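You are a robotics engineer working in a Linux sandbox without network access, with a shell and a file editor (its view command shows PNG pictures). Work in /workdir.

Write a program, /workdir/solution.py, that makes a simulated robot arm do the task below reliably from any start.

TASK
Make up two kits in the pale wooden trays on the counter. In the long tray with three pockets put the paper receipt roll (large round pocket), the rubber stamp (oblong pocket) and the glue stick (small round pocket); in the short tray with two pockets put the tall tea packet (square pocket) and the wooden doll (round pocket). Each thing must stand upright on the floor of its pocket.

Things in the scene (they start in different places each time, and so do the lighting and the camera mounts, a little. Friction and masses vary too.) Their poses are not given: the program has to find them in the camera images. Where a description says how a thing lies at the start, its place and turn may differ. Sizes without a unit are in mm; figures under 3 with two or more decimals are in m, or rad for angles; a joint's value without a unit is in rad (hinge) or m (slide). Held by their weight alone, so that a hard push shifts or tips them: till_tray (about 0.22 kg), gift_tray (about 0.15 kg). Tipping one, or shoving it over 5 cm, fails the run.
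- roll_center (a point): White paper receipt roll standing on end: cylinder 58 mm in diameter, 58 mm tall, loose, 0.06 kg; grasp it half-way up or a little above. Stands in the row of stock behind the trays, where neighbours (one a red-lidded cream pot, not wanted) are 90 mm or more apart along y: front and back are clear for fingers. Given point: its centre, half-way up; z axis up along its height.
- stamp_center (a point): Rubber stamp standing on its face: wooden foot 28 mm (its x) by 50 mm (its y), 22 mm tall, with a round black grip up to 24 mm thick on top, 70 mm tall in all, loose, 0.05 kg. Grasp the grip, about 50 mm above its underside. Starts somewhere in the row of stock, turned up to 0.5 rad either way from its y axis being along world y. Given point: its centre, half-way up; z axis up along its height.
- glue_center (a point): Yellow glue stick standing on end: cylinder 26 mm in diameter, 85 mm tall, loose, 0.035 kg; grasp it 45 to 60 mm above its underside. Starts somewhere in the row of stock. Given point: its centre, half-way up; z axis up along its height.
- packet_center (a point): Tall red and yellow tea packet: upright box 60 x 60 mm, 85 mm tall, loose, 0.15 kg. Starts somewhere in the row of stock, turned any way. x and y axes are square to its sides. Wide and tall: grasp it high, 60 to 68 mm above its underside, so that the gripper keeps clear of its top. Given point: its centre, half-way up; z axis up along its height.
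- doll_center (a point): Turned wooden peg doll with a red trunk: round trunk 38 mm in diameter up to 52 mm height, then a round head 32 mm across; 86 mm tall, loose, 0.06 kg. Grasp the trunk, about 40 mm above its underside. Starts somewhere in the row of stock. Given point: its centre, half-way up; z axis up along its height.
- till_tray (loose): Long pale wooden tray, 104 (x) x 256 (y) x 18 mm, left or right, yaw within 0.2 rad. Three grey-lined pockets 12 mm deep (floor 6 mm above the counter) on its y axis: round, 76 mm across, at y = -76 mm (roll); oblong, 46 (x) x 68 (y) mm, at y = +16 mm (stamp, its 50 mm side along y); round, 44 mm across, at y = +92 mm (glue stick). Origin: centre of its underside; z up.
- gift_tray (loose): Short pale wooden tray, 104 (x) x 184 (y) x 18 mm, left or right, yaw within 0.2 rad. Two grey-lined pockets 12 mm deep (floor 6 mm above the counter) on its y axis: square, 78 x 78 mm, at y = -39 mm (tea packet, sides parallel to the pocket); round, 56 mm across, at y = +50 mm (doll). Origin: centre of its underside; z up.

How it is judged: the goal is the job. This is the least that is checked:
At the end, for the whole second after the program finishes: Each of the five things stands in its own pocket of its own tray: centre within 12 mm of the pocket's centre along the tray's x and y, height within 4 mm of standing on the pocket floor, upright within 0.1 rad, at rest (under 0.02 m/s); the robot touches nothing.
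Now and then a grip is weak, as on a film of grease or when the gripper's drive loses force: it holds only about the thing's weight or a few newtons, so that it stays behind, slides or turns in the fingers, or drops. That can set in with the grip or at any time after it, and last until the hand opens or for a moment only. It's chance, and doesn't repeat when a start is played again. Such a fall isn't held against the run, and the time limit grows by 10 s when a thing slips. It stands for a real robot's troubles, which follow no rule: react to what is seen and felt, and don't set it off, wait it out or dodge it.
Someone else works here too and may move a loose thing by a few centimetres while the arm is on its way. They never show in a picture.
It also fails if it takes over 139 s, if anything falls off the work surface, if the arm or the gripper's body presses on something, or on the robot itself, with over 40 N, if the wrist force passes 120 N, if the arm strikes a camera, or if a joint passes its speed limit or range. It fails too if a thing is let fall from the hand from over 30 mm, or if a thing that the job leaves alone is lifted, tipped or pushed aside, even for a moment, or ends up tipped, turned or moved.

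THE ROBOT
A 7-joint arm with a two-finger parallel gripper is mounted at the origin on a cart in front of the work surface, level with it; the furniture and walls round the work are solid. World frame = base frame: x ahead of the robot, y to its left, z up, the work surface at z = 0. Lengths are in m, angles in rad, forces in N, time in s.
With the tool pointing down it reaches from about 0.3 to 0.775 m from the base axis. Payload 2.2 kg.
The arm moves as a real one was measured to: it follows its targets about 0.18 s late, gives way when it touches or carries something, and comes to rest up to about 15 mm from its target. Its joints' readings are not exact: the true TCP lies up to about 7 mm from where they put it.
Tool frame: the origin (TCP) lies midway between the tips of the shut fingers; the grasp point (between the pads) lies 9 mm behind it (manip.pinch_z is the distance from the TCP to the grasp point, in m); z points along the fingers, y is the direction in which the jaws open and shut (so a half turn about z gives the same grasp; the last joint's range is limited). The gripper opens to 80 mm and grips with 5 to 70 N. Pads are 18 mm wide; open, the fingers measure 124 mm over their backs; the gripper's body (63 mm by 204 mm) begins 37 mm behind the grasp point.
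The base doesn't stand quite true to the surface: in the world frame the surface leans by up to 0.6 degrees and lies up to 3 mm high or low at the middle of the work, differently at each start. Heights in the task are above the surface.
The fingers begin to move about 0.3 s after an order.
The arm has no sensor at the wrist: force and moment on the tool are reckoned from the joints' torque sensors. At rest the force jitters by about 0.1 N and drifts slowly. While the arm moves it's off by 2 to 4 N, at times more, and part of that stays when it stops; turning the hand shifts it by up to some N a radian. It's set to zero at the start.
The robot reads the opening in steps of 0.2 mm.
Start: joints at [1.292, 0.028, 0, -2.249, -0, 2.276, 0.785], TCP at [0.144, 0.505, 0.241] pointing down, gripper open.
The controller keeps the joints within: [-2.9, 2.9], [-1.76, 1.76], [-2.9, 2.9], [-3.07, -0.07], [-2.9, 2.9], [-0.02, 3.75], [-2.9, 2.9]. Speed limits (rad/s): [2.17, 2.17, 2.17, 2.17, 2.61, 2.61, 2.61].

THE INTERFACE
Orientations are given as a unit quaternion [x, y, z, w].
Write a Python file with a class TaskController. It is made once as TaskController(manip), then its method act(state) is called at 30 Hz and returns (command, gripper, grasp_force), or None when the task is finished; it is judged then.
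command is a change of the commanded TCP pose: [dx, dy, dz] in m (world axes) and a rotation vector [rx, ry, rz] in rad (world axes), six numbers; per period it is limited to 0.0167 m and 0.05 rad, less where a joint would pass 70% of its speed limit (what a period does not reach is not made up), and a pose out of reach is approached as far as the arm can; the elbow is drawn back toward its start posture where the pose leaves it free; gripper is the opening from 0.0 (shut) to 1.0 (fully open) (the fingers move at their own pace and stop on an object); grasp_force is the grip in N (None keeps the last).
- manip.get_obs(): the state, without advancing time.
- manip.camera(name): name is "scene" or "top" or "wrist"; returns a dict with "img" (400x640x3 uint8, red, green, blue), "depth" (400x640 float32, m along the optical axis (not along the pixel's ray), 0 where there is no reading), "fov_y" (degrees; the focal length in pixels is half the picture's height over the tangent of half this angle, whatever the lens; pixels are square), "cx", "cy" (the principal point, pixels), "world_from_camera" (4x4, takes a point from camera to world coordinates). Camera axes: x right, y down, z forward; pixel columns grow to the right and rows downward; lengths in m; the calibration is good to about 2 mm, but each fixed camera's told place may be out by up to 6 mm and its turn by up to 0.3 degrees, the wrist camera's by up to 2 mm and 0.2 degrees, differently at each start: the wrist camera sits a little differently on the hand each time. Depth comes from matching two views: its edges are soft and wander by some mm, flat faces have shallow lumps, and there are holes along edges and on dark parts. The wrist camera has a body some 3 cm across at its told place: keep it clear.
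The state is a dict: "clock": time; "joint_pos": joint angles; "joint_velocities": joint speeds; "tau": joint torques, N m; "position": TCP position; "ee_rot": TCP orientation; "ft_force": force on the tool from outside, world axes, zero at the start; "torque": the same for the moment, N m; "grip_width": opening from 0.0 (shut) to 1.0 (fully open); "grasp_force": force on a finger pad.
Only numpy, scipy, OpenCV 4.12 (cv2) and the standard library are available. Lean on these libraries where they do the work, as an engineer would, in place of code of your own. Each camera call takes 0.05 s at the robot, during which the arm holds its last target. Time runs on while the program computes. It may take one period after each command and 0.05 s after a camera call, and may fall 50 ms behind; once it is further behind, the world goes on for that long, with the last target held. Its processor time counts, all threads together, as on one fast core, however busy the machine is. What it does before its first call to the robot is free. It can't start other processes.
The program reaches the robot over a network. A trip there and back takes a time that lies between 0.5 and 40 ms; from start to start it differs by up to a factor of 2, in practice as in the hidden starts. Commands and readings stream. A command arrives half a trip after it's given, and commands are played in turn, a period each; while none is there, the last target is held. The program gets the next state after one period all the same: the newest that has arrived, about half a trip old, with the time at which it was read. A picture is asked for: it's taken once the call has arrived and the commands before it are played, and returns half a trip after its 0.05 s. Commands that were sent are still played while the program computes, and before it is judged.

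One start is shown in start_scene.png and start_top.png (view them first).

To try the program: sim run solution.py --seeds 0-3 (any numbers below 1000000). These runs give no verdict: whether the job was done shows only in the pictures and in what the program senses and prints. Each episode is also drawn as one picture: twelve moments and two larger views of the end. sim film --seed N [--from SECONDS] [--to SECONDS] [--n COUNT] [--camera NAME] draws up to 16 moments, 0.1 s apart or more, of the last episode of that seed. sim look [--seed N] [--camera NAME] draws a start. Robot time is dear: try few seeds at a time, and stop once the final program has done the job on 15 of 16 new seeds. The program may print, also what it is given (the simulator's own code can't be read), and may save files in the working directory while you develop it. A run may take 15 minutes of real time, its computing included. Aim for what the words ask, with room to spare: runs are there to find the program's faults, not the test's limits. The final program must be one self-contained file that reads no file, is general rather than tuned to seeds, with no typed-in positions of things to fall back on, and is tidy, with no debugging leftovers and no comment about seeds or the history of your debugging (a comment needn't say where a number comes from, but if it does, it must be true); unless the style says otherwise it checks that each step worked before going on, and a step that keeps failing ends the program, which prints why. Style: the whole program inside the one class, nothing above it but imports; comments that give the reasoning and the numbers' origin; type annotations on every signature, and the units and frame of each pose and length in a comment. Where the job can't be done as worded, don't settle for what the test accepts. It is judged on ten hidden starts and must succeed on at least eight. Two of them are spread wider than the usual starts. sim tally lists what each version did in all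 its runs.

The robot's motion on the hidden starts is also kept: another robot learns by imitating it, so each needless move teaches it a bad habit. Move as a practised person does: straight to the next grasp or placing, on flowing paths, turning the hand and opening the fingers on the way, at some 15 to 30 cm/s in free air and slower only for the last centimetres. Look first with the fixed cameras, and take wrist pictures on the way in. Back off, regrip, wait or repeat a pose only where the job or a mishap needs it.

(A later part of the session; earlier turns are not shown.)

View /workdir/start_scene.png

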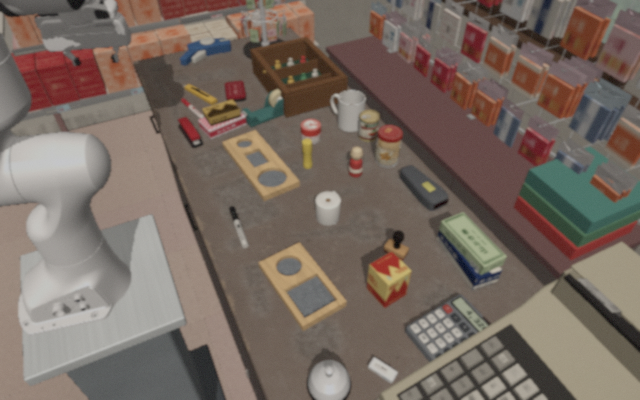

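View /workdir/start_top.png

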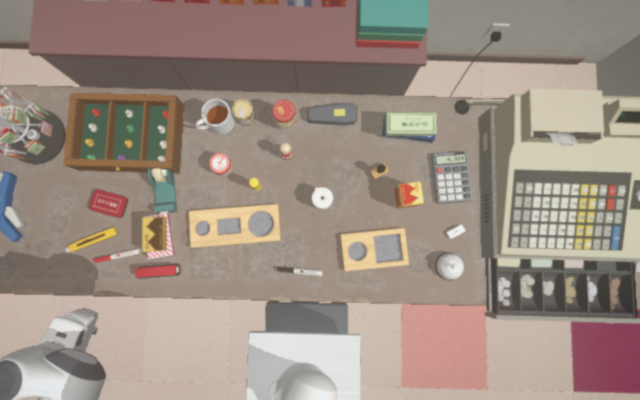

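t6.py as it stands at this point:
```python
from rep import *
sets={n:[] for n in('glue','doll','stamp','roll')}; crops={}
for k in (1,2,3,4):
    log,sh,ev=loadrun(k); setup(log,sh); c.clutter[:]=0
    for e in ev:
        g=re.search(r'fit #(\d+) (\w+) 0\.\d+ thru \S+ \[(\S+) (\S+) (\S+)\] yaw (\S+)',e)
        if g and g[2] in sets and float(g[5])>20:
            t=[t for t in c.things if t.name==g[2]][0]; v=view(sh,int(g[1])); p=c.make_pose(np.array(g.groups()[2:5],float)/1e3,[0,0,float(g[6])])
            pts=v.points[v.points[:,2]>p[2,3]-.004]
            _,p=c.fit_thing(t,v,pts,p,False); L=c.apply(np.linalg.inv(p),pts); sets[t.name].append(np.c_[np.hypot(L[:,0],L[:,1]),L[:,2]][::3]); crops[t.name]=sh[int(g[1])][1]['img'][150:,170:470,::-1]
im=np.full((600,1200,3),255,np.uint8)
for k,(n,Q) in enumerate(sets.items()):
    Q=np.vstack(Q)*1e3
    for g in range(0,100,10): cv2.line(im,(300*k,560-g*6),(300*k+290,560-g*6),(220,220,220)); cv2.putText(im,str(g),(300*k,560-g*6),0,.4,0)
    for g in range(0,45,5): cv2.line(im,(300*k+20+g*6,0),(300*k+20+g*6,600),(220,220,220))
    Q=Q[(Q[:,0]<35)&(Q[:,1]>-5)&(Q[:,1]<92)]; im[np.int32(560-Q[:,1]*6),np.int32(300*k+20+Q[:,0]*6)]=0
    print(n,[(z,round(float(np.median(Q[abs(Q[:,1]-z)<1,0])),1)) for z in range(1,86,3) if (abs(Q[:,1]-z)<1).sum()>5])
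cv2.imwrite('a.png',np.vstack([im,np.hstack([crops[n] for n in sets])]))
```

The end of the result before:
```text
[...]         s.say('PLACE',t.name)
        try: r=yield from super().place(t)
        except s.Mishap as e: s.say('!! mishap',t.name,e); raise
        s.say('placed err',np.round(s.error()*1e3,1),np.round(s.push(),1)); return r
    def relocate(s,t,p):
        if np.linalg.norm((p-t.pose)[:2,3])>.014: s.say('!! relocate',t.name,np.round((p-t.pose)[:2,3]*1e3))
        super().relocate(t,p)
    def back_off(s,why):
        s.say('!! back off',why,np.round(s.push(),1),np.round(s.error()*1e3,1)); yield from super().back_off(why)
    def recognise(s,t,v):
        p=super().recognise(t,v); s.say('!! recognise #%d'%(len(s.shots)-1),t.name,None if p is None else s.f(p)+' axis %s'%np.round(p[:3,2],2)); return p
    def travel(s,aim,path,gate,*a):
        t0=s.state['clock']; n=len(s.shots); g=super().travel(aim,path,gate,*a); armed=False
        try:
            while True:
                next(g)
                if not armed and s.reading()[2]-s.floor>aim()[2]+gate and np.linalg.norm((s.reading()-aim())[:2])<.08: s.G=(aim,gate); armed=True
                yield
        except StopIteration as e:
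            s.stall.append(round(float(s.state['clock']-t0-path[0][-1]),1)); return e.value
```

```bash
cd /workdir && sed -n 1196,1220p solution.py; cat inj.py; ls data | tail -50; sim tally
```

```text
                    thing.done = self.in_pocket(thing)
                else:
                    thing.tries += 1
                    yield from self.pick(thing)
                    yield from self.place(thing)
                    # The fingers take 0.3 s to start opening: time enough to look and choose.
                    width, self.opening, self.grounded = self.gap(), self.open_for(thing), True
                    yield
                    yield from self.glance(thing)
            except self.Mishap as why:
                print(f"The {thing.name}: {why}")
                if self.opening == 0.0:
                    yield from self.let_go(thing)
            following = yield from self.choose_next()
            if width:
                yield from self.release(thing, width)
            if following is None:
                # Rise clear of the last thing, and make sure of the whole before stopping.
                yield from self.glide(np.r_[self.target[:2], max(self.target[2], 0.13), self.target[3:]])
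                yield from self.settle()
                self.check_placed(self.snap("wrist"))
                yield from self.glance(None)
                following = yield from self.choose_next()
            thing = following

_Dbg=TaskController
class TaskController(_Dbg):
    cur=None; t0=None
    def place(s,t):
        s.cur=t if (t.name in WHICH and t.tries==1) else None; s.p0=s.state['position'].copy(); s.t0=None
        try: return (yield from super().place(t))
        finally: s.cur=None
    def act(s,st):
        r=super().act(st)
        if r is None: return r
        if s.cur is not None and s.t0 is None and np.linalg.norm((st['position']-s.p0)[:2])>DIST: s.t0=st['clock']; s.w=st['grip_width']+.1; s.say('!! inject',s.cur.name)
        if s.t0 is not None and st['clock']<s.t0+.25: return r[0],min(s.w,1),r[2]
        return r
e2.txt
e20.txt
e21.txt
e22.txt
e23.txt
e24.txt
e25.txt
e3.txt
e4.txt
e5.txt
e6.txt
e7.txt
e8.txt
e9.txt
m0.pkl
m1.pkl
p0.pkl
p1.pkl
p2.pkl
p3.pkl
p4.pkl
p5.pkl
p6.pkl
p7.pkl
r0.pkl
r1.pkl
r10.pkl
r11.pkl
r12.pkl
r13.pkl
r14.pkl
r15.pkl
r16.pkl
r17.pkl
r18.pkl
r19.pkl
r2.pkl
r20.pkl
r21.pkl
r22.pkl
r23.pkl
r24.pkl
r25.pkl
r3.pkl
r4.pkl
r5.pkl
r6.pkl
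r7.pkl
r8.pkl
r9.pkl
versions 1-2: 9 runs
version 3, probe3.py: 1 runs, on seeds 0; peak wrist force 7 N, highest fall 0 mm, largest shift of a thing to be left alone 0 mm
version 4, dev.py: 1 runs, on seeds 0; peak wrist force 2 N, highest fall 0 mm, largest shift of a thing to be left alone 0 mm
version 5, dev.py: 1 runs, on seeds 0; peak wrist force 7 N, highest fall 0 mm, largest shift of a thing to be left alone 0 mm
version 6, dev.py: 4 runs, on seeds 1-4; peak wrist force 11 N, highest fall 0 mm, largest shift of a thing to be left alone 0 mm
version 7, dev.py: 4 runs, on seeds 5-8; peak wrist force 18 N, highest fall 1 mm, largest shift of a thing to be left alone 0 mm
version 8, dev.py: 4 runs, on seeds 5-8; peak wrist force 15 N, highest fall 1 mm, largest shift of a thing to be left alone 0 mm
version 9, dev.py: 4 runs, on seeds 6,9-11; peak wrist force 10 N, highest fall 1 mm, largest shift of a thing to be left alone 0 mm
version 10, devi.py: 1 runs, on seeds 12; peak wrist force 32 N, highest fall 10 mm, largest shift of a thing to be left alone 14 mm
version 11, devi.py: 1 runs, on seeds 12; peak wrist force 24 N, highest fall 7 mm, largest shift of a thing to be left alone 17 mm
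version 12, devi.py: 3 runs, on seeds 13-15; peak wrist force 17 N, highest fall 55 mm, largest shift of a thing to be left alone 4 mm
version 13, devi.py: 2 runs, on seeds 13-14; peak wrist force 7 N, highest fall 38 mm, largest shift of a thing to be left alone 0 mm
version 14, devi.py: 2 runs, on seeds 16-17; peak wrist force 25 N, highest fall 62 mm, largest shift of a thing to be left alone 22 mm
The program as it stands hasn't run.
```

```bash
cd /workdir && grep -c . data/e2[0-5].txt; for n in 22 23; do echo == $n; grep -E "PICK|PLACE|!!|grasp doll|plan" data/e$n.txt | tail -45; done; cat rep.py | head -60
```

```text
data/e20.txt:313
data/e21.txt:318
data/e22.txt:336
data/e23.txt:438
data/e24.txt:360
data/e25.txt:449
== 22
 24.86 PLACE glue
 24.86 plan T 3.21 peak 151 goal [526. 249.  53.] [0.01 0.02 2.29]
 25.52 !! inject glue
 26.02 !! slid glue 16.3
 26.28 !! mishap glue it slipped from the fingers
 28.20 !! recognise #48 glue [645.1 -184.0 13.2] yaw 1.44 lean 1.577 axis [ 0.2  -0.98 -0.01]
 28.46 !! recognise #49 glue [645.4 -186.5 13.0] yaw 1.46 lean 1.575 axis [ 0.21 -0.98 -0.  ]
 28.59    grasp doll 4.67
 28.59 PICK glue [645.4 -186.5 13.0] yaw 1.46 lean 1.575
 28.59 plan T 1.69 peak 160 goal [ 653. -221.    4.] [ 0.   -0.    2.28]
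 31.47 PLACE glue
 31.47 plan T 2.24 peak 90 goal [453. -41.   6.] [-0.01  0.01  1.75]
 35.73 !! recognise #62 glue [457.8 -9.2 12.7] yaw 3.01 lean 1.572 axis [-0.08 -1.   -0.  ]
 35.94 !! recognise #63 glue [457.8 -9.1 12.6] yaw -0.13 lean 1.570 axis [-0.07 -1.    0.  ]
 36.19    grasp doll 4.14
 36.19 PICK glue [457.8 -9.1 12.6] yaw -0.13 lean 1.570
 36.19 plan T 1.40 peak 160 goal [454. -64.   9.] [ 0.57 -0.05  1.5 ]
 39.01 PLACE glue
 39.01 plan T 2.43 peak 90 goal [453. -20.  55.] [-1.   -0.01  1.56]
 39.11 !! mishap glue the grip has gone weak
 41.10 !! recognise #71 glue [455.3 -12.2 12.5] yaw -2.98 lean 1.567 axis [-0.08 -1.    0.  ]
 41.74 !! recognise #72 glue [455.2 -11.4 12.6] yaw -1.61 lean 1.569 axis [-0.08 -1.    0.  ]
 41.99    grasp doll 3.89
 41.99 PICK glue [455.2 -11.4 12.6] yaw -1.61 lean 1.569
 41.99 plan T 1.25 peak 160 goal [451. -66.   9.] [ 0.57 -0.05  1.49]
 44.33 PLACE glue
 44.33 plan T 2.46 peak 91 goal [453. -18.  55.] [-1.01 -0.    1.57]
 48.30    grasp doll 3.95
 48.40 PICK glue [452.0 -16.0 0.0] yaw -1.57 lean 0.000
 48.40 plan T 2.15 peak 133 goal [452. -16.  48.] [-0.   -0.    1.57]
 52.23 PLACE glue
 52.23 plan T 2.33 peak 142 goal [526. 249.  56.] [-0.    0.01  1.59]
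 55.11    grasp doll 1.73
 55.27 PICK doll [632.0 332.0 0.4] yaw -0.00 lean 0.031
 55.27    grasp doll 1.73
 55.27 plan T 1.86 peak 127 goal [631. 332.  43.] [-0.   -0.03  1.57]
 58.65 PLACE doll
 58.65 plan T 3.20 peak 132 goal [ 407. -154.   46.] [0.01 0.   1.69]
 58.75 !! mishap doll the grip has gone weak
 59.67    grasp doll 3.61
 59.67 PICK doll [631.3 330.7 0.3] yaw -0.00 lean 0.030
 59.67    grasp doll 3.61
 59.67 plan T 0.22 peak 45 goal [631. 332.  42.] [-0.03 -0.01  1.57]
 60.96 PLACE doll
 60.96 plan T 3.20 peak 133 goal [ 407. -155.   49.] [-0.01  0.01  1.68]
== 23
 45.74 PICK doll [586.2 48.8 17.0] yaw 0.72 lean 1.580
 45.74    grasp doll 5.78
 45.74 plan T 1.25 peak 160 goal [584.  34.   8.] [ 0.01 -0.01  1.44]
 47.97 PLACE doll
 47.97 plan T 1.18 peak 47 goal [583.  69.  11.] [ 0.02 -0.01  1.44]
 50.88 !! recognise #98 doll [586.7 80.1 17.1] yaw 0.59 lean 1.582 axis [-0.12 -0.99 -0.01]
 51.08 !! recognise #99 doll [586.6 80.3 17.0] yaw 1.91 lean 1.581 axis [-0.11 -0.99 -0.01]
 51.23    grasp doll 5.64
 51.23 PICK doll [586.6 80.3 17.0] yaw 1.91 lean 1.581
 51.23    grasp doll 5.64
 51.23 plan T 1.31 peak 160 goal [583.  46.   8.] [0.01 0.   1.46]
 53.64 PLACE doll
 53.64 plan T 0.22 peak 12 goal [581.  49.  11.] [ 0.01 -0.    1.46]
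 55.66 !! recognise #108 doll [588.4 88.5 17.1] yaw 1.52 lean 1.581 axis [-0.11 -0.99 -0.01]
 55.84 !! recognise #109 doll [588.4 88.6 17.0] yaw 1.91 lean 1.580 axis [-0.11 -0.99 -0.01]
 55.99    grasp doll 5.62
 55.99 PICK doll [588.4 88.6 17.0] yaw 1.91 lean 1.580
 55.99    grasp doll 5.62
 55.99 plan T 1.31 peak 160 goal [587.  74.   8.] [0.01 0.   1.46]
 58.49 PLACE doll
 58.49 plan T 1.20 peak 47 goal [583.  36.  11.] [ 0.01 -0.    1.46]
 61.48 !! recognise #120 doll [585.5 51.1 17.1] yaw 1.91 lean 1.582 axis [-0.11 -0.99 -0.01]
 61.68 !! recognise #121 doll [585.5 51.2 17.0] yaw 1.10 lean 1.582 axis [-0.11 -0.99 -0.01]
 61.83    grasp doll 5.73
 61.83 PICK doll [585.5 51.2 17.0] yaw 1.10 lean 1.582
 61.83    grasp doll 5.73
 61.83 plan T 1.25 peak 160 goal [584.  36.   8.] [ 0.01 -0.01  1.46]
 64.08 PLACE doll
 64.08 plan T 1.18 peak 47 goal [615.  37.  11.] [ 0.01 -0.01  1.47]
 67.12 !! recognise #132 doll [618.3 49.2 17.1] yaw 1.94 lean 1.583 axis [-0.1  -0.99 -0.01]
 67.32 !! recognise #133 doll [618.1 49.2 17.0] yaw 1.90 lean 1.582 axis [-0.1  -0.99 -0.01]
 67.46    grasp doll 5.72
 67.46 PICK doll [618.1 49.2 17.0] yaw 1.90 lean 1.582
 67.46    grasp doll 5.72
 67.46 plan T 1.25 peak 160 goal [617.  34.   8.] [0.01 0.   1.47]
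 69.69 PLACE doll
 69.69 plan T 1.18 peak 47 goal [615.  68.  11.] [0.01 0.   1.48]
 72.61 !! recognise #144 doll [617.6 80.8 17.1] yaw 1.10 lean 1.582 axis [-0.11 -0.99 -0.01]
 72.81 !! recognise #145 doll [617.3 80.9 17.0] yaw 0.78 lean 1.581 axis [-0.1  -0.99 -0.01]
 72.96    grasp doll 5.60
 72.96 PICK doll [617.3 80.9 17.0] yaw 0.78 lean 1.581
 72.96    grasp doll 5.60
 72.96 plan T 1.33 peak 160 goal [612.  30.   8.] [ 0.01 -0.01  1.47]
 75.42 PLACE doll
 75.42 plan T 0.22 peak 11 goal [611.  33.  10.] [ 0.01 -0.01  1.47]
from off import *
import re
def loadrun(k):
    log,shots,ev=pickle.load(open(f'data/r{k}.pkl','rb'))
    sh=[(n,dict(c,depth=np.float32(c['depth'])/1e4,img=cv2.imdecode(c['img'],1)),o) for n,c,o in shots]
    return log,sh,ev
def view(sh,i):
    n,cc,o=sh[i]; m.d={n:cc,'s':o}; c.state=o; return c.snap(n)
def setup(log,sh):
    reset(); c.state=log[0][0]; c.command=np.zeros(6); c.camera_from_tool=np.linalg.inv(sh[0][1]['world_from_camera'])@c.pose_of(c.reading())
    m.d={'top':sh[1][1],'s':sh[1][2]}; c.survey()
```

```bash
cd /workdir && cat off.py; cat t5.py; grep -E "FINAL|PICK" data/e23.txt | head -20
```

```text
import pickle, numpy as np, time, cv2, sys
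from solution import TaskController as TC
np.set_printoptions(precision=3,suppress=True,linewidth=200)
class M:
    pinch_z=.0088
    def camera(s,n): return s.d[n]
    def get_obs(s): return s.d['s']
m=M(); t0=time.time(); c=TC(m); print('init',time.time()-t0)
def reset():
    for t in c.things+c.trays: t.pose=np.eye(4)
    c.plane=np.zeros(3); c.offsets={}; c.shift=np.zeros(2)
om=c.match
def match(*a):
    r=om(*a); sc.append(round(r[0],2)); return r
c.match=match
sc=[]
def draw(k):
    H=c.heights(); im=cv2.applyColorMap(np.uint8(np.clip(H/.11,0,1)*255),cv2.COLORMAP_TURBO)[::-1,::-1]
    return cv2.resize(im,None,fx=2.6,fy=2.6,interpolation=0)
if __name__=='__main__':
    ims=[]
    for k in range(8):
        m.d=pickle.load(open(f'data/p{k}.pkl','rb')); reset(); sc.clear(); c.state=m.d['s']
        t0=time.time(); c.survey(); print(k,'%.2f'%(time.time()-t0),sc)
        print('   ',[(t.name,*np.round([*t.pose[:2,3],c.heading(t.pose)],3).tolist()) for t in c.things+c.trays])
        ims.append(draw(k))
    cv2.imwrite('a.png',np.vstack([np.hstack(ims[i:i+2]) for i in range(0,8,2)]))
from off import *
import copy,glob
for k in range(8):
    m.d=pickle.load(open(f'data/p{k}.pkl','rb')); reset(); c.state=m.d['s']; v=c.snap('top'); out=[]
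    for t in c.things:
        sc.clear(); p=c.find_standing(t,v,True)
        v2=copy.copy(v); keep=np.linalg.norm(v.points[:,:2]-p[:2,3],axis=1)>.03; v2.points=v.points[keep]; v2.colours=v.colours[keep]
        p2=c.find_standing(t,v2,True); out.append((t.name,*sc))
        if t.name in sys.argv:
          for q in (p,p2):
            if q is not None:
                r=np.linalg.norm(v.points[:,:2]-q[:2,3],axis=1)<(.012 if t.width<.05 else .027)
                print('     ',t.name,q[:2,3],np.percentile(v.points[r,2],[10,50,90]),np.percentile(v.colours[r],[10,50,90],axis=0).T.ravel())
    print(out)
  0.68 PICK glue [653.3 201.9 0.0] yaw 0.00 lean 0.000
 10.60 PICK roll [585.8 72.0 -0.1] yaw 0.00 lean 0.001
 14.43 PICK roll [582.4 67.9 -0.1] yaw -0.00 lean 0.002
 18.27 PICK stamp [590.9 -281.5 0.0] yaw 2.29 lean 0.000
 19.06 FINAL roll True [-1.6 -1.2 -0.1] yaw -0.00 lean 0.005
 23.88 PICK packet [629.9 -153.7 0.0] yaw 0.44 lean 0.000
 24.65 FINAL stamp True [1.2 -1.5 0.0] yaw 3.14 lean 0.011
 27.89 PICK packet [627.4 -155.9 0.2] yaw 0.49 lean 0.000
 32.19 PICK doll [663.3 39.9 0.3] yaw 0.00 lean 0.013
 32.97 FINAL packet True [1.7 -0.1 0.1] yaw 0.00 lean 0.010
 39.56 PICK doll [585.4 88.6 17.0] yaw 0.84 lean 1.582
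 45.74 PICK doll [586.2 48.8 17.0] yaw 0.72 lean 1.580
 51.23 PICK doll [586.6 80.3 17.0] yaw 1.91 lean 1.581
 55.99 PICK doll [588.4 88.6 17.0] yaw 1.91 lean 1.580
 61.83 PICK doll [585.5 51.2 17.0] yaw 1.10 lean 1.582
 67.46 PICK doll [618.1 49.2 17.0] yaw 1.90 lean 1.582
 72.96 PICK doll [617.3 80.9 17.0] yaw 0.78 lean 1.581
```

```bash
cd /workdir && cat > t6.py <<'E'
from rep import *
log,sh,ev=loadrun(23); setup(log,sh)
for t in c.things:
    if t.name!='doll': t.pose=c.pocket(t); t.done=True
d=c.things[4]
c.state=[l for l in log if l[0]['clock']>51.2][0][0]; c.target=[l for l in log if l[0]['clock']>51.2][0][1]
def lie(x,y,ax):
    ax=np.array(ax,float); ax/=np.linalg.norm(ax); p=np.eye(4); p[:3,2]=ax; p[:3,0]=[0,0,-1]; p[:3,1]=np.cross(p[:3,2],p[:3,0]); p[:3,3]=[x,y,.017]; return p
d.pose=lie(.5866,.08,[-.11,-.99,0])
maps,outline=c.swollen_maps(d),c.hand_points(c.open_for(d))
G=c.grasps(d,outline); P=d.pose@G; costs=c.rate(P,maps,outline,c.target)
for i in np.argsort(costs):
    st=c.stances_for(P[i])
    if np.linalg.norm(st[3:5])>.3: 
        r=c.reachable(P[i],maps); o,seat=c.choose_seat(d,G[i],st,maps,outline)
        print(st,'%.2f'%costs[i],r,'%.2f'%o,seat[:3,3],seat[2,2].round(2))
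print(c.choose_grasp(d))
cv2.imwrite('a.png',draw(0))
E
python3 t6.py
```

View /workdir/a.png

```text
init 1.4091627597808838
[ 0.581  0.028  0.013 -0.434  0.048  1.46 ] 0.40 True 6.24 [0.584 0.116 0.019] 0.0
[ 0.581  0.028  0.013 -0.434  0.048 -1.681] 4.22 True 6.89 [0.598 0.145 0.019] 0.0
[ 0.581  0.034  0.01   0.572 -0.064  1.46 ] 20.68 True 2.25 [0.612 0.112 0.   ] 1.0
[ 0.582  0.035  0.011  0.781 -0.087  1.46 ] 24.26 True 1.51 [0.612 0.112 0.   ] 1.0
[ 0.581  0.034  0.01   0.572 -0.064 -1.681] 24.51 True 4.76 [0.58 0.08 0.  ] 1.0
[ 0.582  0.036  0.012  0.954 -0.106  1.46 ] 26.86 True 0.88 [0.58 0.08 0.  ] 1.0
[ 0.582  0.036  0.012  0.954 -0.106 -1.681] inf True 1.57 [0.58 0.08 0.  ] 1.0
[ 0.582  0.035  0.011  0.781 -0.087 -1.681] inf True 2.24 [0.612 0.112 0.   ] 1.0
(np.float64(5.598535001616607), array([[-0.   ,  0.   ,  1.   ,  0.009],
       [ 0.   ,  1.   ,  0.   , -0.   ],
       [-1.   ,  0.   , -0.   ,  0.015],
       [ 0.   ,  0.   ,  0.   ,  1.   ]]))
```

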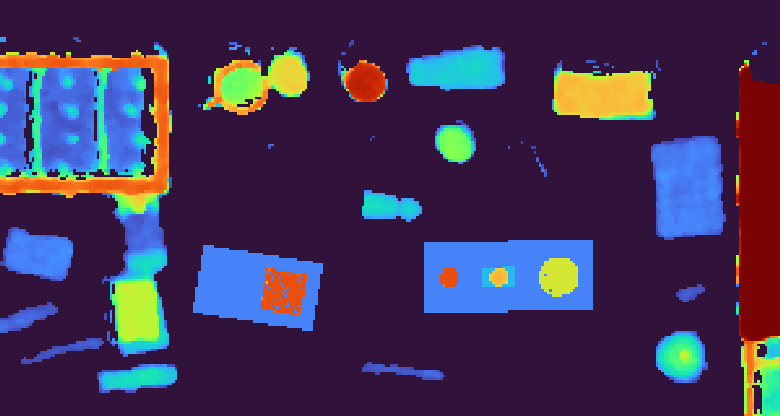

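View /workdir/pics/part_2_16.png

```bash
cd /workdir && for n in 24 25; do echo == $n; grep -E "PICK|PLACE|!!|FINAL" data/e$n.txt; done; ls pics | tail -30
```

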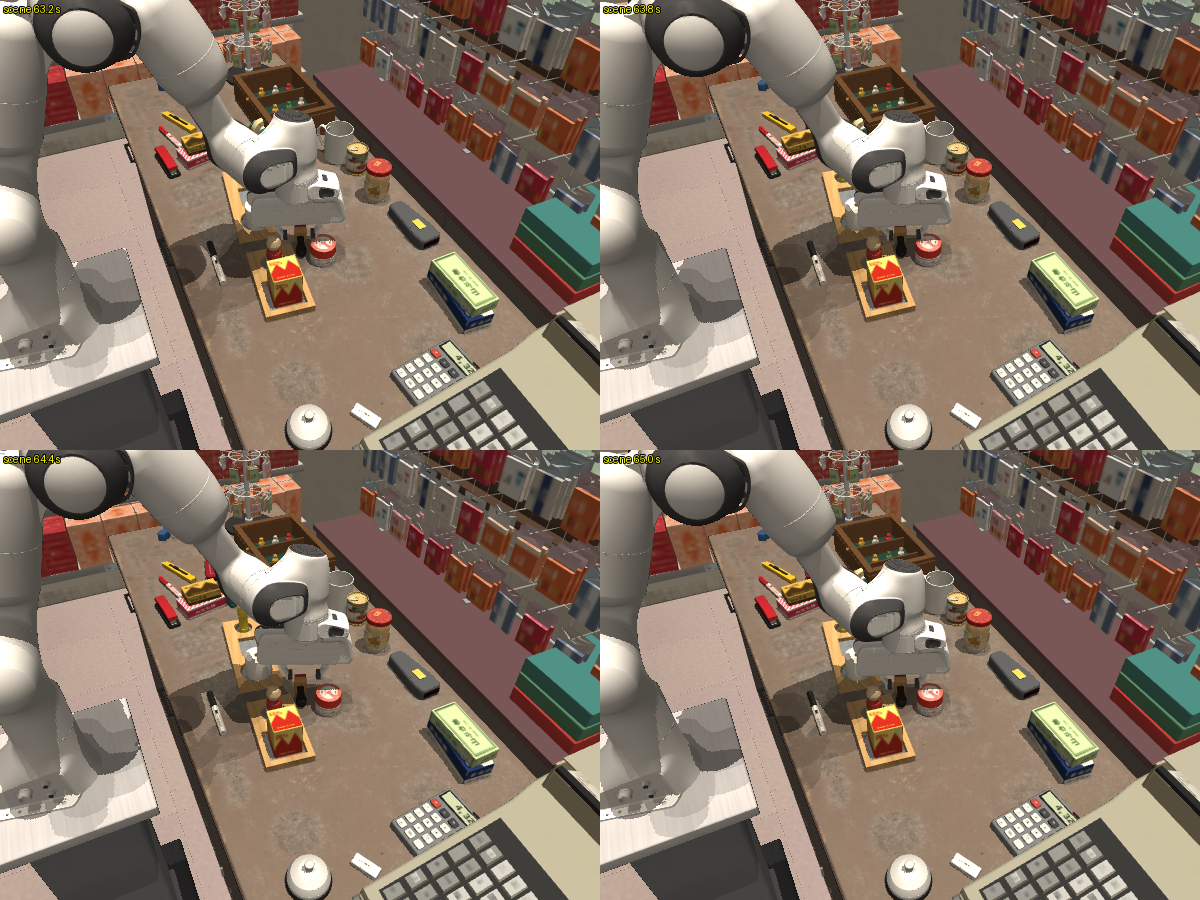

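```text
== 24
  0.68 PICK glue [524.9 110.1 0.0] yaw -0.00 lean 0.000
  4.85 PLACE glue
  5.83 !! inject glue
  6.47 !! mishap glue it left the hand
  8.97 !! recognise #15 glue [466.8 -8.4 0.3] yaw -0.00 lean 0.015 axis [-0.01 -0.01  1.  ]
  9.22 !! recognise #16 glue [466.4 -8.7 0.2] yaw -0.00 lean 0.011 axis [-0.   -0.01  1.  ]
  9.55 PICK glue [466.4 -8.7 0.2] yaw -0.00 lean 0.011
 12.12 PLACE glue
 14.14 PICK roll [527.0 25.8 -0.1] yaw -0.00 lean 0.002
 14.93 FINAL glue True [-0.2 -1.4 0.2] yaw 0.00 lean 0.014
 17.09 PLACE roll
 18.18 !! inject roll
 18.67 !! slid roll 33.5
 18.88 !! mishap roll it slipped from the fingers
 20.46 !! recognise #37 roll [515.6 -162.9 28.6] yaw 0.39 lean 1.562 axis [ 0.99 -0.1   0.01]
 20.68 !! recognise #38 roll [515.6 -162.9 28.6] yaw 0.34 lean 1.561 axis [ 0.99 -0.11  0.01]
 20.91 PICK stamp [664.9 -230.0 0.0] yaw 0.24 lean 0.000
 24.09 PLACE stamp
 24.23 !! mishap stamp the grip has gone weak
 25.12 PICK stamp [658.7 -234.5 0.1] yaw 0.35 lean 0.006
 26.23 PLACE stamp
 26.36 !! mishap stamp the grip has gone weak
 27.26 PICK stamp [658.2 -235.4 0.0] yaw 0.43 lean 0.004
 28.64 PLACE stamp
 32.02 PICK packet [595.2 -96.4 -0.2] yaw -0.98 lean 0.009
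 32.79 FINAL stamp True [0.9 -0.7 0.0] yaw -0.01 lean 0.007
 35.02 PLACE packet
 35.97 !! inject packet
 36.52 !! slid packet 55.6
 36.74 !! mishap packet it slipped from the fingers
 38.60 !! recognise #70 packet [477.8 57.4 0.2] yaw 0.37 lean 0.008 axis [-0.01  0.    1.  ]
 38.92 !! recognise #71 packet [477.9 57.3 0.2] yaw -2.77 lean 0.009 axis [-0.01 -0.    1.  ]
 39.22 PICK packet [477.9 57.3 0.2] yaw -2.77 lean 0.009
 41.32 PLACE packet
 43.51 PICK doll [612.8 157.8 0.0] yaw 0.00 lean 0.000
 44.29 FINAL packet True [0.4 -3.7 0.2] yaw 3.14 lean 0.009
 47.08 PLACE doll
 50.02 PICK roll [520.8 -160.5 29.1] yaw 2.90 lean 1.612
 50.81 FINAL doll True [2.5 -1.5 0.4] yaw 1.05 lean 0.022
 54.36 PLACE roll
 58.34 PICK roll [548.0 -272.0 0.0] yaw 0.52 lean 0.000
 61.79 PLACE roll
 64.83 FINAL roll True [-1.2 -2.9 -0.0] yaw 0.52 lean 0.003
== 25
  0.70 PICK roll [596.2 111.2 0.0] yaw 0.00 lean 0.000
  2.88 !! relocate roll [21. -4.]
  5.67 PLACE roll
  6.58 !! inject roll
  7.47 !! back off touched something on the way [-2.3  0.3 13.8] [  4.7   0.8  12.3  -0.4  -0.9 -11.6]
  8.41 !! slid roll 12.5
 10.18 PICK glue [683.9 -224.3 0.0] yaw -0.00 lean 0.000
 10.98 FINAL roll True [4.4 -0.3 -0.2] yaw 0.17 lean 0.005
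 14.26 PLACE glue
 15.25 !! inject glue
 15.97 !! mishap glue it left the hand
 17.93 !! recognise #32 glue [583.8 -124.4 12.7] yaw -0.78 lean 1.570 axis [-0.52 -0.85  0.  ]
 18.12 !! recognise #33 glue [583.8 -124.3 12.7] yaw -2.52 lean 1.570 axis [-0.52 -0.86  0.  ]
 18.32 PICK stamp [628.7 -52.2 0.0] yaw 0.44 lean 0.000
 20.87 PLACE stamp
 21.73 !! inject stamp
 22.36 !! mishap stamp it left the hand
 24.33 !! recognise #44 stamp [537.7 16.0 29.8] yaw -0.38 lean 1.874 axis [-0.35 -0.89 -0.3 ]
 24.80 !! recognise #45 stamp [537.6 16.0 29.8] yaw -0.38 lean 1.872 axis [-0.35 -0.89 -0.3 ]
 25.28 PICK doll [624.8 -252.2 0.0] yaw -0.00 lean 0.000
 29.52 PLACE doll
 32.40 PICK glue [583.8 -124.3 12.7] yaw -2.52 lean 1.570
 33.21 FINAL doll True [1.9 -0.7 0.0] yaw 0.17 lean 0.009
 36.71 PLACE glue
 40.08 PICK glue [548.0 -272.0 0.0] yaw -2.09 lean 0.000
 43.89 PLACE glue
 47.88 PICK packet [614.9 279.7 -0.0] yaw -0.60 lean 0.008
 48.67 FINAL glue True [2.1 -0.3 -0.1] yaw -1.92 lean 0.023
 50.96 PLACE packet
 51.78 !! inject packet
 52.55 !! mishap packet it left the hand
 54.27 !! recognise #94 packet [548.1 90.5 -0.0] yaw 2.78 lean 0.006 axis [-0.01 -0.    1.  ]
 54.58 !! recognise #95 packet [547.6 90.1 -0.0] yaw 1.22 lean 0.006 axis [-0. -0.  1.]
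 54.83 PICK packet [547.6 90.1 -0.0] yaw 1.22 lean 0.006
 58.10 PLACE packet
 61.43 PICK stamp [535.5 14.4 23.0] yaw -0.45 lean 1.759
 62.23 FINAL packet True [2.8 -0.7 -0.0] yaw 0.00 lean 0.009
 63.59 !! back off touched something on the way [-3.1 -0.7 11.9] [  8.6  -2.7  28.2  -8.1 -45.5  -3.9]
 64.91 !! back off touched something on the way [-3.7  0.6 13.1] [  6.3   2.8  23.7   5.9 -19.2  -2.3]
 67.46 PLACE stamp
 71.55 !! recognise #124 stamp [557.3 -222.9 29.7] yaw -0.39 lean 1.873 axis [-0.37 -0.88 -0.3 ]
 71.98 !! recognise #125 stamp [556.7 -222.6 29.7] yaw -0.39 lean 1.870 axis [-0.36 -0.89 -0.29]
 72.32 PICK stamp [556.7 -222.6 29.7] yaw -0.39 lean 1.870
 75.58 PLACE stamp
 79.44 PICK stamp [548.0 -304.0 0.0] yaw -0.52 lean 0.000
 83.18 PLACE stamp
 87.71 FINAL stamp True [3.0 -0.3 -0.1] yaw 0.01 lean 0.014
film_16_1.png
film_16_2.png
film_16_3.png
film_16_4.png
film_20_5.png
film_20_6.png
film_20_7.png
film_20_8.png
film_24_5.png
film_24_6.png
film_24_7.png
film_24_8.png
film_25_6.png
film_28_10.png
film_28_11.png
film_28_9.png
film_29_12.png
film_30_12.png
film_33_13.png
film_33_14.png
film_33_15.png
film_35_13.png
film_35_14.png
film_37_16.png
film_37_17.png
film_9_0.png
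part_0_1.png
part_1_12.png
part_2_16.png
part_3_13.png
```

```bash
cd /workdir && cat > wk.py <<'E'
import pickle,numpy as np,sys
for k in range(int(sys.argv[1]),int(sys.argv[2])):
    try: log,_,ev=pickle.load(open(f'data/r{k}.pkl','rb'))
    except Exception as e: continue
    inj=[float(e.split()[0]) for e in ev if 'inject' in e]
    st=0;out=[];n=0
    for l in log:
        s=l[0]; F=s['grasp_force']
        if l[5]>0: st=0; continue
        if st==0 and F>20: st=1; t0=s['clock']; p0=s['position']; n+=1
        if st==1 and F<15 and not any(0<s['clock']-i<1.2 for i in inj):
            st=2; out.append((round(s['clock'],1),round(s['clock']-t0,2),round(float(np.linalg.norm(s['position']-p0))*1e3),round(F,1)))
    print(k,n,out)
E
python3 wk.py 0 26
```

```text
0 0 []
1 5 []
2 5 []
3 5 []
4 5 []
5 5 []
6 5 []
7 5 []
8 6 [(6.2, 1.37, 186, 13.8), (15.5, 0.21, 0, 5.3)]
9 5 []
10 5 []
11 6 []
12 5 []
13 5 []
14 5 []
15 5 []
16 5 []
17 4 []
18 7 []
19 1 []
20 9 []
21 10 [(20.2, 1.22, 147, 13.5)]
22 10 [(58.7, 0.17, 0, 11.4)]
23 14 [(27.0, 0.21, 0, 10.4)]
24 11 []
25 11 []
```

```bash
cd /workdir && cat > wk2.py <<'E'
import pickle,numpy as np,sys
for k in range(int(sys.argv[1]),int(sys.argv[2])):
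    try: log,_,ev=pickle.load(open(f'data/r{k}.pkl','rb'))
    except Exception as e: continue
    inj=[float(e.split()[0]) for e in ev if 'inject' in e]
    st=0;n=0
    for j,l in enumerate(log):
        s=l[0]; F=s['grasp_force']
        if j and log[j-1][5]>0: st=0; continue
        if st==0 and F>20: st=1; t0=s['clock']; p0=s['position']; n+=1
        if st==1 and F<18 and not any(0<s['clock']-i<1.2 for i in inj):
            st=2; print(k,round(s['clock'],1),'after',round(s['clock']-t0,2),'mm',round(float(np.linalg.norm(s['position']-p0))*1e3),[round(float(x[0]['grasp_force']),1) for x in log[j-2:j+22:2]])
E
python3 wk2.py 0 26
```

```text
8 6.2 after 1.37 mm 186 [29.9, 13.8, 13.7, 13.7, 13.7, 13.7, 13.7, 13.7, 13.7, 13.7, 13.7, 13.7]
8 15.4 after 0.17 mm 0 [29.8, 16.8, 2.6, 2.1, 2.1, 2.1, 2.1, 2.1, 0.0, 0.0, 0.0, 0.0]
11 32.8 after 0.16 mm 0 [29.9, 16.9, 2.3, 2.3, 2.3, 2.3, 2.3, 0.0, 0.0, 0.0, 0.0, 0.0]
18 4.7 after 0.18 mm 0 [29.9, 16.9, 3.1, 3.0, 3.0, 3.0, 3.0, 0.0, 0.0, 0.0, 0.0, 0.0]
18 28.9 after 0.24 mm 0 [30.0, 16.5, 15.7, 15.7, 30.0, 30.0, 30.0, 30.0, 30.0, 30.0, 30.0, 30.0]
18 35.0 after 0.25 mm 1 [30.0, 7.1, 2.6, 2.6, 2.6, 2.6, 1.0, 0.0, 0.0, 0.0, 0.0, 0.0]
21 20.2 after 1.22 mm 147 [29.6, 13.5, 4.8, 4.6, 4.5, 4.5, 4.5, 4.5, 4.5, 4.5, 4.5, 4.5]
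21 63.2 after 0.18 mm 0 [30.0, 7.1, 2.5, 2.5, 2.5, 2.5, 2.5, 0.0, 0.0, 0.0, 0.0, 0.0]
22 39.1 after 0.16 mm 0 [29.9, 16.8, 2.1, 2.1, 2.1, 2.1, 2.1, 0.0, 0.0, 0.0, 0.0, 0.0]
22 58.7 after 0.17 mm 0 [29.9, 11.4, 7.8, 7.8, 7.8, 7.8, 7.8, 0.2, 0.0, 0.0, 0.0, 0.0]
23 13.5 after 0.21 mm 0 [30.0, 16.8, 1.2, 1.2, 1.2, 1.2, 1.2, 0.0, 0.0, 0.0, 0.0, 0.0]
23 27.0 after 0.21 mm 0 [30.0, 10.4, 8.0, 8.0, 8.0, 8.0, 8.0, 0.0, 0.0, 0.0, 0.0, 0.0]
24 24.2 after 0.22 mm 0 [30.0, 7.1, 3.1, 3.1, 3.1, 3.1, 1.1, 0.0, 0.0, 0.0, 0.0, 0.0]
24 26.3 after 0.18 mm 0 [30.0, 16.8, 3.0, 3.0, 3.0, 3.0, 3.0, 0.0, 0.0, 0.0, 0.0, 0.0]
```

```bash
cd /workdir && grep -E "tray (long|short)" data/e25.txt | tail -40 | awk '{print $1,$3,$4,$5,$6,$7,$8,$9}' | tail -24; cat > t7.py <<'E'
from rep import *
log,sh,ev=loadrun(25); setup(log,sh)
for t in c.things:
    if t.name!='stamp': t.pose=c.pocket(t); t.done=True
d=c.things[1]
L=[l for l in log if l[0]['clock']>61.4][0]; c.state=L[0]; c.target=L[1]
from scipy.spatial.transform import Rotation as R
v=view(sh,45); p=c.recognise(d,v); print(p); d.pose=p; c.state=L[0]
for gap in (.052,.040,.036):
  maps,outline=c.swollen_maps(d),c.hand_points(gap)
  G=c.grasps(d,outline); P=d.pose@G; costs=c.rate(P,maps,outline,c.target)
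  print(gap)
  for i in np.argsort(costs)[:8]:
    st=c.stances_for(P[i]); pts=c.apply(P[i],outline); 
    hit=pts[:,2]<maps[0][c.cells(pts)]+.002
    hc=pts[:,2]<c.swell(c.clutter,.004)[c.cells(pts)]+.002
    print(st,'%.2f'%costs[i],c.reachable(P[i],maps),np.flatnonzero(hit),np.flatnonzero(hc))
cv2.imwrite('a.png',draw(0))
E
python3 t7.py
```

View /workdir/a.png

```text
61.13 long tray [471.9 173.7 0.0] yaw -0.18
61.17 short tray [434.3 -93.6 0.0] yaw -0.12
66.80 long tray [471.9 172.6 0.0] yaw -0.17
66.83 short tray [433.2 -88.7 0.0] yaw -0.09
69.97 long tray [471.1 173.0 0.0] yaw -0.17
70.00 short tray [436.8 -93.7 0.0] yaw -0.15
71.29 long tray [471.2 173.9 0.0] yaw -0.17
71.33 short tray [437.2 -93.6 0.0] yaw -0.15
74.91 long tray [471.5 173.3 0.0] yaw -0.18
74.94 short tray [437.3 -91.4 0.0] yaw -0.15
79.14 long tray [471.8 173.5 0.0] yaw -0.18
79.17 short tray None    
82.53 long tray [471.2 173.4 0.0] yaw -0.18
82.56 short tray [437.2 -92.1 0.0] yaw -0.16
83.78 long tray None    
84.30 long tray None    
84.83 long tray None    
85.33 long tray [470.5 172.5 0.0] yaw -0.17
85.89 long tray [471.2 174.9 0.0] yaw -0.16
86.28 long tray [470.2 176.6 0.0] yaw -0.16
86.64 long tray [470.6 174.6 0.0] yaw -0.17
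86.67 short tray [436.5 -91.9 0.0] yaw -0.16
87.80 long tray [468.3 174.3 0.0] yaw -0.15
87.83 short tray [436.9 -91.7 0.0] yaw -0.15
init 1.3847885131835938
[[ 0.905 -0.107 -0.412  0.538]
 [-0.426 -0.272 -0.863  0.016]
 [-0.02   0.956 -0.292  0.03 ]
 [ 0.     0.     0.     1.   ]]
0.052
[ 0.516 -0.03   0.017 -0.118  0.077  1.133] 30.34 True [ 0  1  2  3  4  6  7  8 10 16 17 18 19 42] [ 0  1  2  3  4  6  7  8 10]
[ 0.517 -0.029  0.007  0.276 -0.109  1.128] 52.48 True [  0   1   2   3   4   5   6   7   8   9  10  11  12  13  14  15  16  17  18  37  42  43  47  68  69  72  73  74  77  78  79  83  84 101 105 109] [ 0  1  2  3  4  5  6  7  8  9 10 11 12 13 14 15 68 69 72 73 74 77 78 79 83 84]
[ 0.517 -0.029  0.012  0.796 -0.358  1.122] 71.83 True [  0   1   2   3   4   5   6   7   8   9  10  11  12  13  14  15  16  18  20  22  30  32  37  38  39  42  43  44  47  48  52  57  68  69  70  72  73  74  75  77  78  79  80  83  84  85 103 107 110
 114 182 183 191 192] [ 0  1  2  3  4  5  6  7  8  9 10 11 12 13 14 15 68 69 70 72 73 74 75 77 78 79 80 83 84 85]
[ 0.517 -0.029  0.012  0.796 -0.358 -2.02 ] inf True [  1   3   5   7  15  16  17  18  19  20  21  22  23  24  25  26  27  28  29  30  31  43  44  45  48  49  50  51  53  54  55  56  58  59  60  71  76  80  81  84  85  86  89  90  91  96 132 136 137
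 141 154 155 156 157 160 162 163 164 165 166 167 168 169 170 171 172 173 174 175 177 178 186 187] [ 16  17  18  19  20  21  22  23  24  25  26  27  28  29  30  31  43  44  45  48  49  50  51  53  54  55  56  58  59  60 154 156 157 163 165 166 172 174 175]
[ 0.517 -0.029  0.007  0.276 -0.109 -2.013] inf True [  0   1   3  16  17  18  19  20  21  22  23  24  25  26  27  28  29  30  31  44  45  49  50  51  54  55  56  59  60  81  85  86  91 135 139 143 170 171 172 173 174 175] [16 17 18 19 20 21 22 23 24 25 26 27 28 29 30 31 44 45 49 50 51 54 55 56 59 60]
[ 0.516 -0.03   0.017 -0.118  0.077 -2.009] inf True [ 0  1  2  3 16 17 18 19 21 22 23 25 27 86] [16 17 18 19 21 22 23 25 27]
0.04
[ 0.516 -0.03   0.017 -0.118  0.077  1.133] 27.34 True [ 0  2  3  4  6  8 10 16 18 19 42] [ 0  2  3  4  6  8 10]
[ 0.517 -0.029  0.007  0.276 -0.109  1.128] 52.48 True [  0   1   2   3   4   5   6   7   8   9  10  11  12  13  14  15  16  18  19  37  42  43  47  68  69  72  73  74  77  78  79  83  84 101 105 109] [ 0  1  2  3  4  5  6  7  8  9 10 11 12 13 14 15 68 69 72 73 74 77 78 79 83 84]
[ 0.517 -0.028  0.012  0.796 -0.358  1.122] 70.83 True [  0   2   3   4   5   6   7   8   9  10  11  12  13  14  15  16  18  20  22  30  32  37  38  39  42  43  44  47  48  52  57  68  69  70  72  73  74  75  77  78  79  80  83  84  85 103 107 110 114
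 182 183 191 192] [ 0  2  3  4  5  6  7  8  9 10 11 12 13 14 15 68 69 70 72 73 74 75 77 78 79 80 83 84 85]
[ 0.517 -0.028  0.012  0.796 -0.358 -2.02 ] inf True [  1   3   5   7  15  17  18  19  20  21  22  23  24  25  26  27  28  29  30  31  43  44  45  48  49  50  51  53  54  55  56  58  59  60  71  76  80  81  84  85  86  89  90  91  96 132 136 137 141
 154 155 156 157 160 162 163 164 165 166 167 168 169 170 171 172 173 174 175 177 178 186 187] [ 17  18  19  20  21  22  23  24  25  26  27  28  29  30  31  43  44  45  48  49  50  51  53  54  55  56  58  59  60 154 156 157 163 165 166 172 174 175]
[ 0.517 -0.029  0.007  0.276 -0.109 -2.013] inf True [  1   2   3  16  17  18  19  20  21  22  23  24  25  26  27  28  29  30  31  44  45  49  50  51  54  55  56  59  60  81  85  86  91 135 139 143 170 171 172 173 174 175] [16 17 18 19 20 21 22 23 24 25 26 27 28 29 30 31 44 45 49 50 51 54 55 56 59 60]
[ 0.516 -0.03   0.017 -0.118  0.077 -2.009] inf True [ 1  2  3 17 18 19 21 23 25 27 86] [17 18 19 21 23 25 27]
0.036
[ 0.516 -0.03   0.017 -0.118  0.077  1.133] 27.34 True [ 0  2  3  4  6  8 10 16 18 19 42] [ 0  2  3  4  6  8 10]
[ 0.517 -0.029  0.007  0.276 -0.109  1.128] 50.48 True [  0   2   3   4   5   6   7   8   9  10  11  12  13  14  15  18  19  37  42  43  47  68  69  72  73  74  77  78  79  83  84 101 105 109] [ 0  2  3  4  5  6  7  8  9 10 11 12 13 14 15 68 69 72 73 74 77 78 79 83 84]
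[ 0.517 -0.028  0.012  0.796 -0.358  1.122] 68.83 True [  0   2   3   4   5   6   7   8   9  10  11  12  13  14  15  16  18  20  22  32  37  38  39  42  43  44  47  48  52  57  68  69  70  72  73  74  75  77  78  79  80  83  84  85 107 110 114 182 183
 191 192] [ 0  2  3  4  5  6  7  8  9 10 11 12 13 14 15 68 69 70 72 73 74 75 77 78 79 80 83 84 85]
[ 0.517 -0.028  0.012  0.796 -0.358 -2.02 ] inf True [  1   3   5   7  17  18  19  20  21  22  23  24  25  26  27  28  29  30  31  43  44  45  48  49  50  51  53  54  55  56  58  59  60  71  76  80  81  84  85  86  89  90  91  96 132 136 137 154 155
 156 157 160 162 163 164 165 166 167 168 169 170 171 172 173 174 175 177 178 186 187] [ 17  18  19  20  21  22  23  24  25  26  27  28  29  30  31  43  44  45  48  49  50  51  53  54  55  56  58  59  60 154 156 157 163 165 166 172 174 175]
[ 0.517 -0.029  0.007  0.276 -0.109 -2.013] inf True [  2   3  17  18  19  20  21  22  23  24  25  26  27  28  29  30  31  44  45  49  50  51  54  55  56  59  60  81  85  86  91 135 139 143 170 171 172 173 174 175] [17 18 19 20 21 22 23 24 25 26 27 28 29 30 31 44 45 49 50 51 54 55 56 59 60]
[ 0.516 -0.03   0.017 -0.118  0.077 -2.009] inf True [ 1  2  3 17 18 19 21 23 25 27 86] [17 18 19 21 23 25 27]
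```

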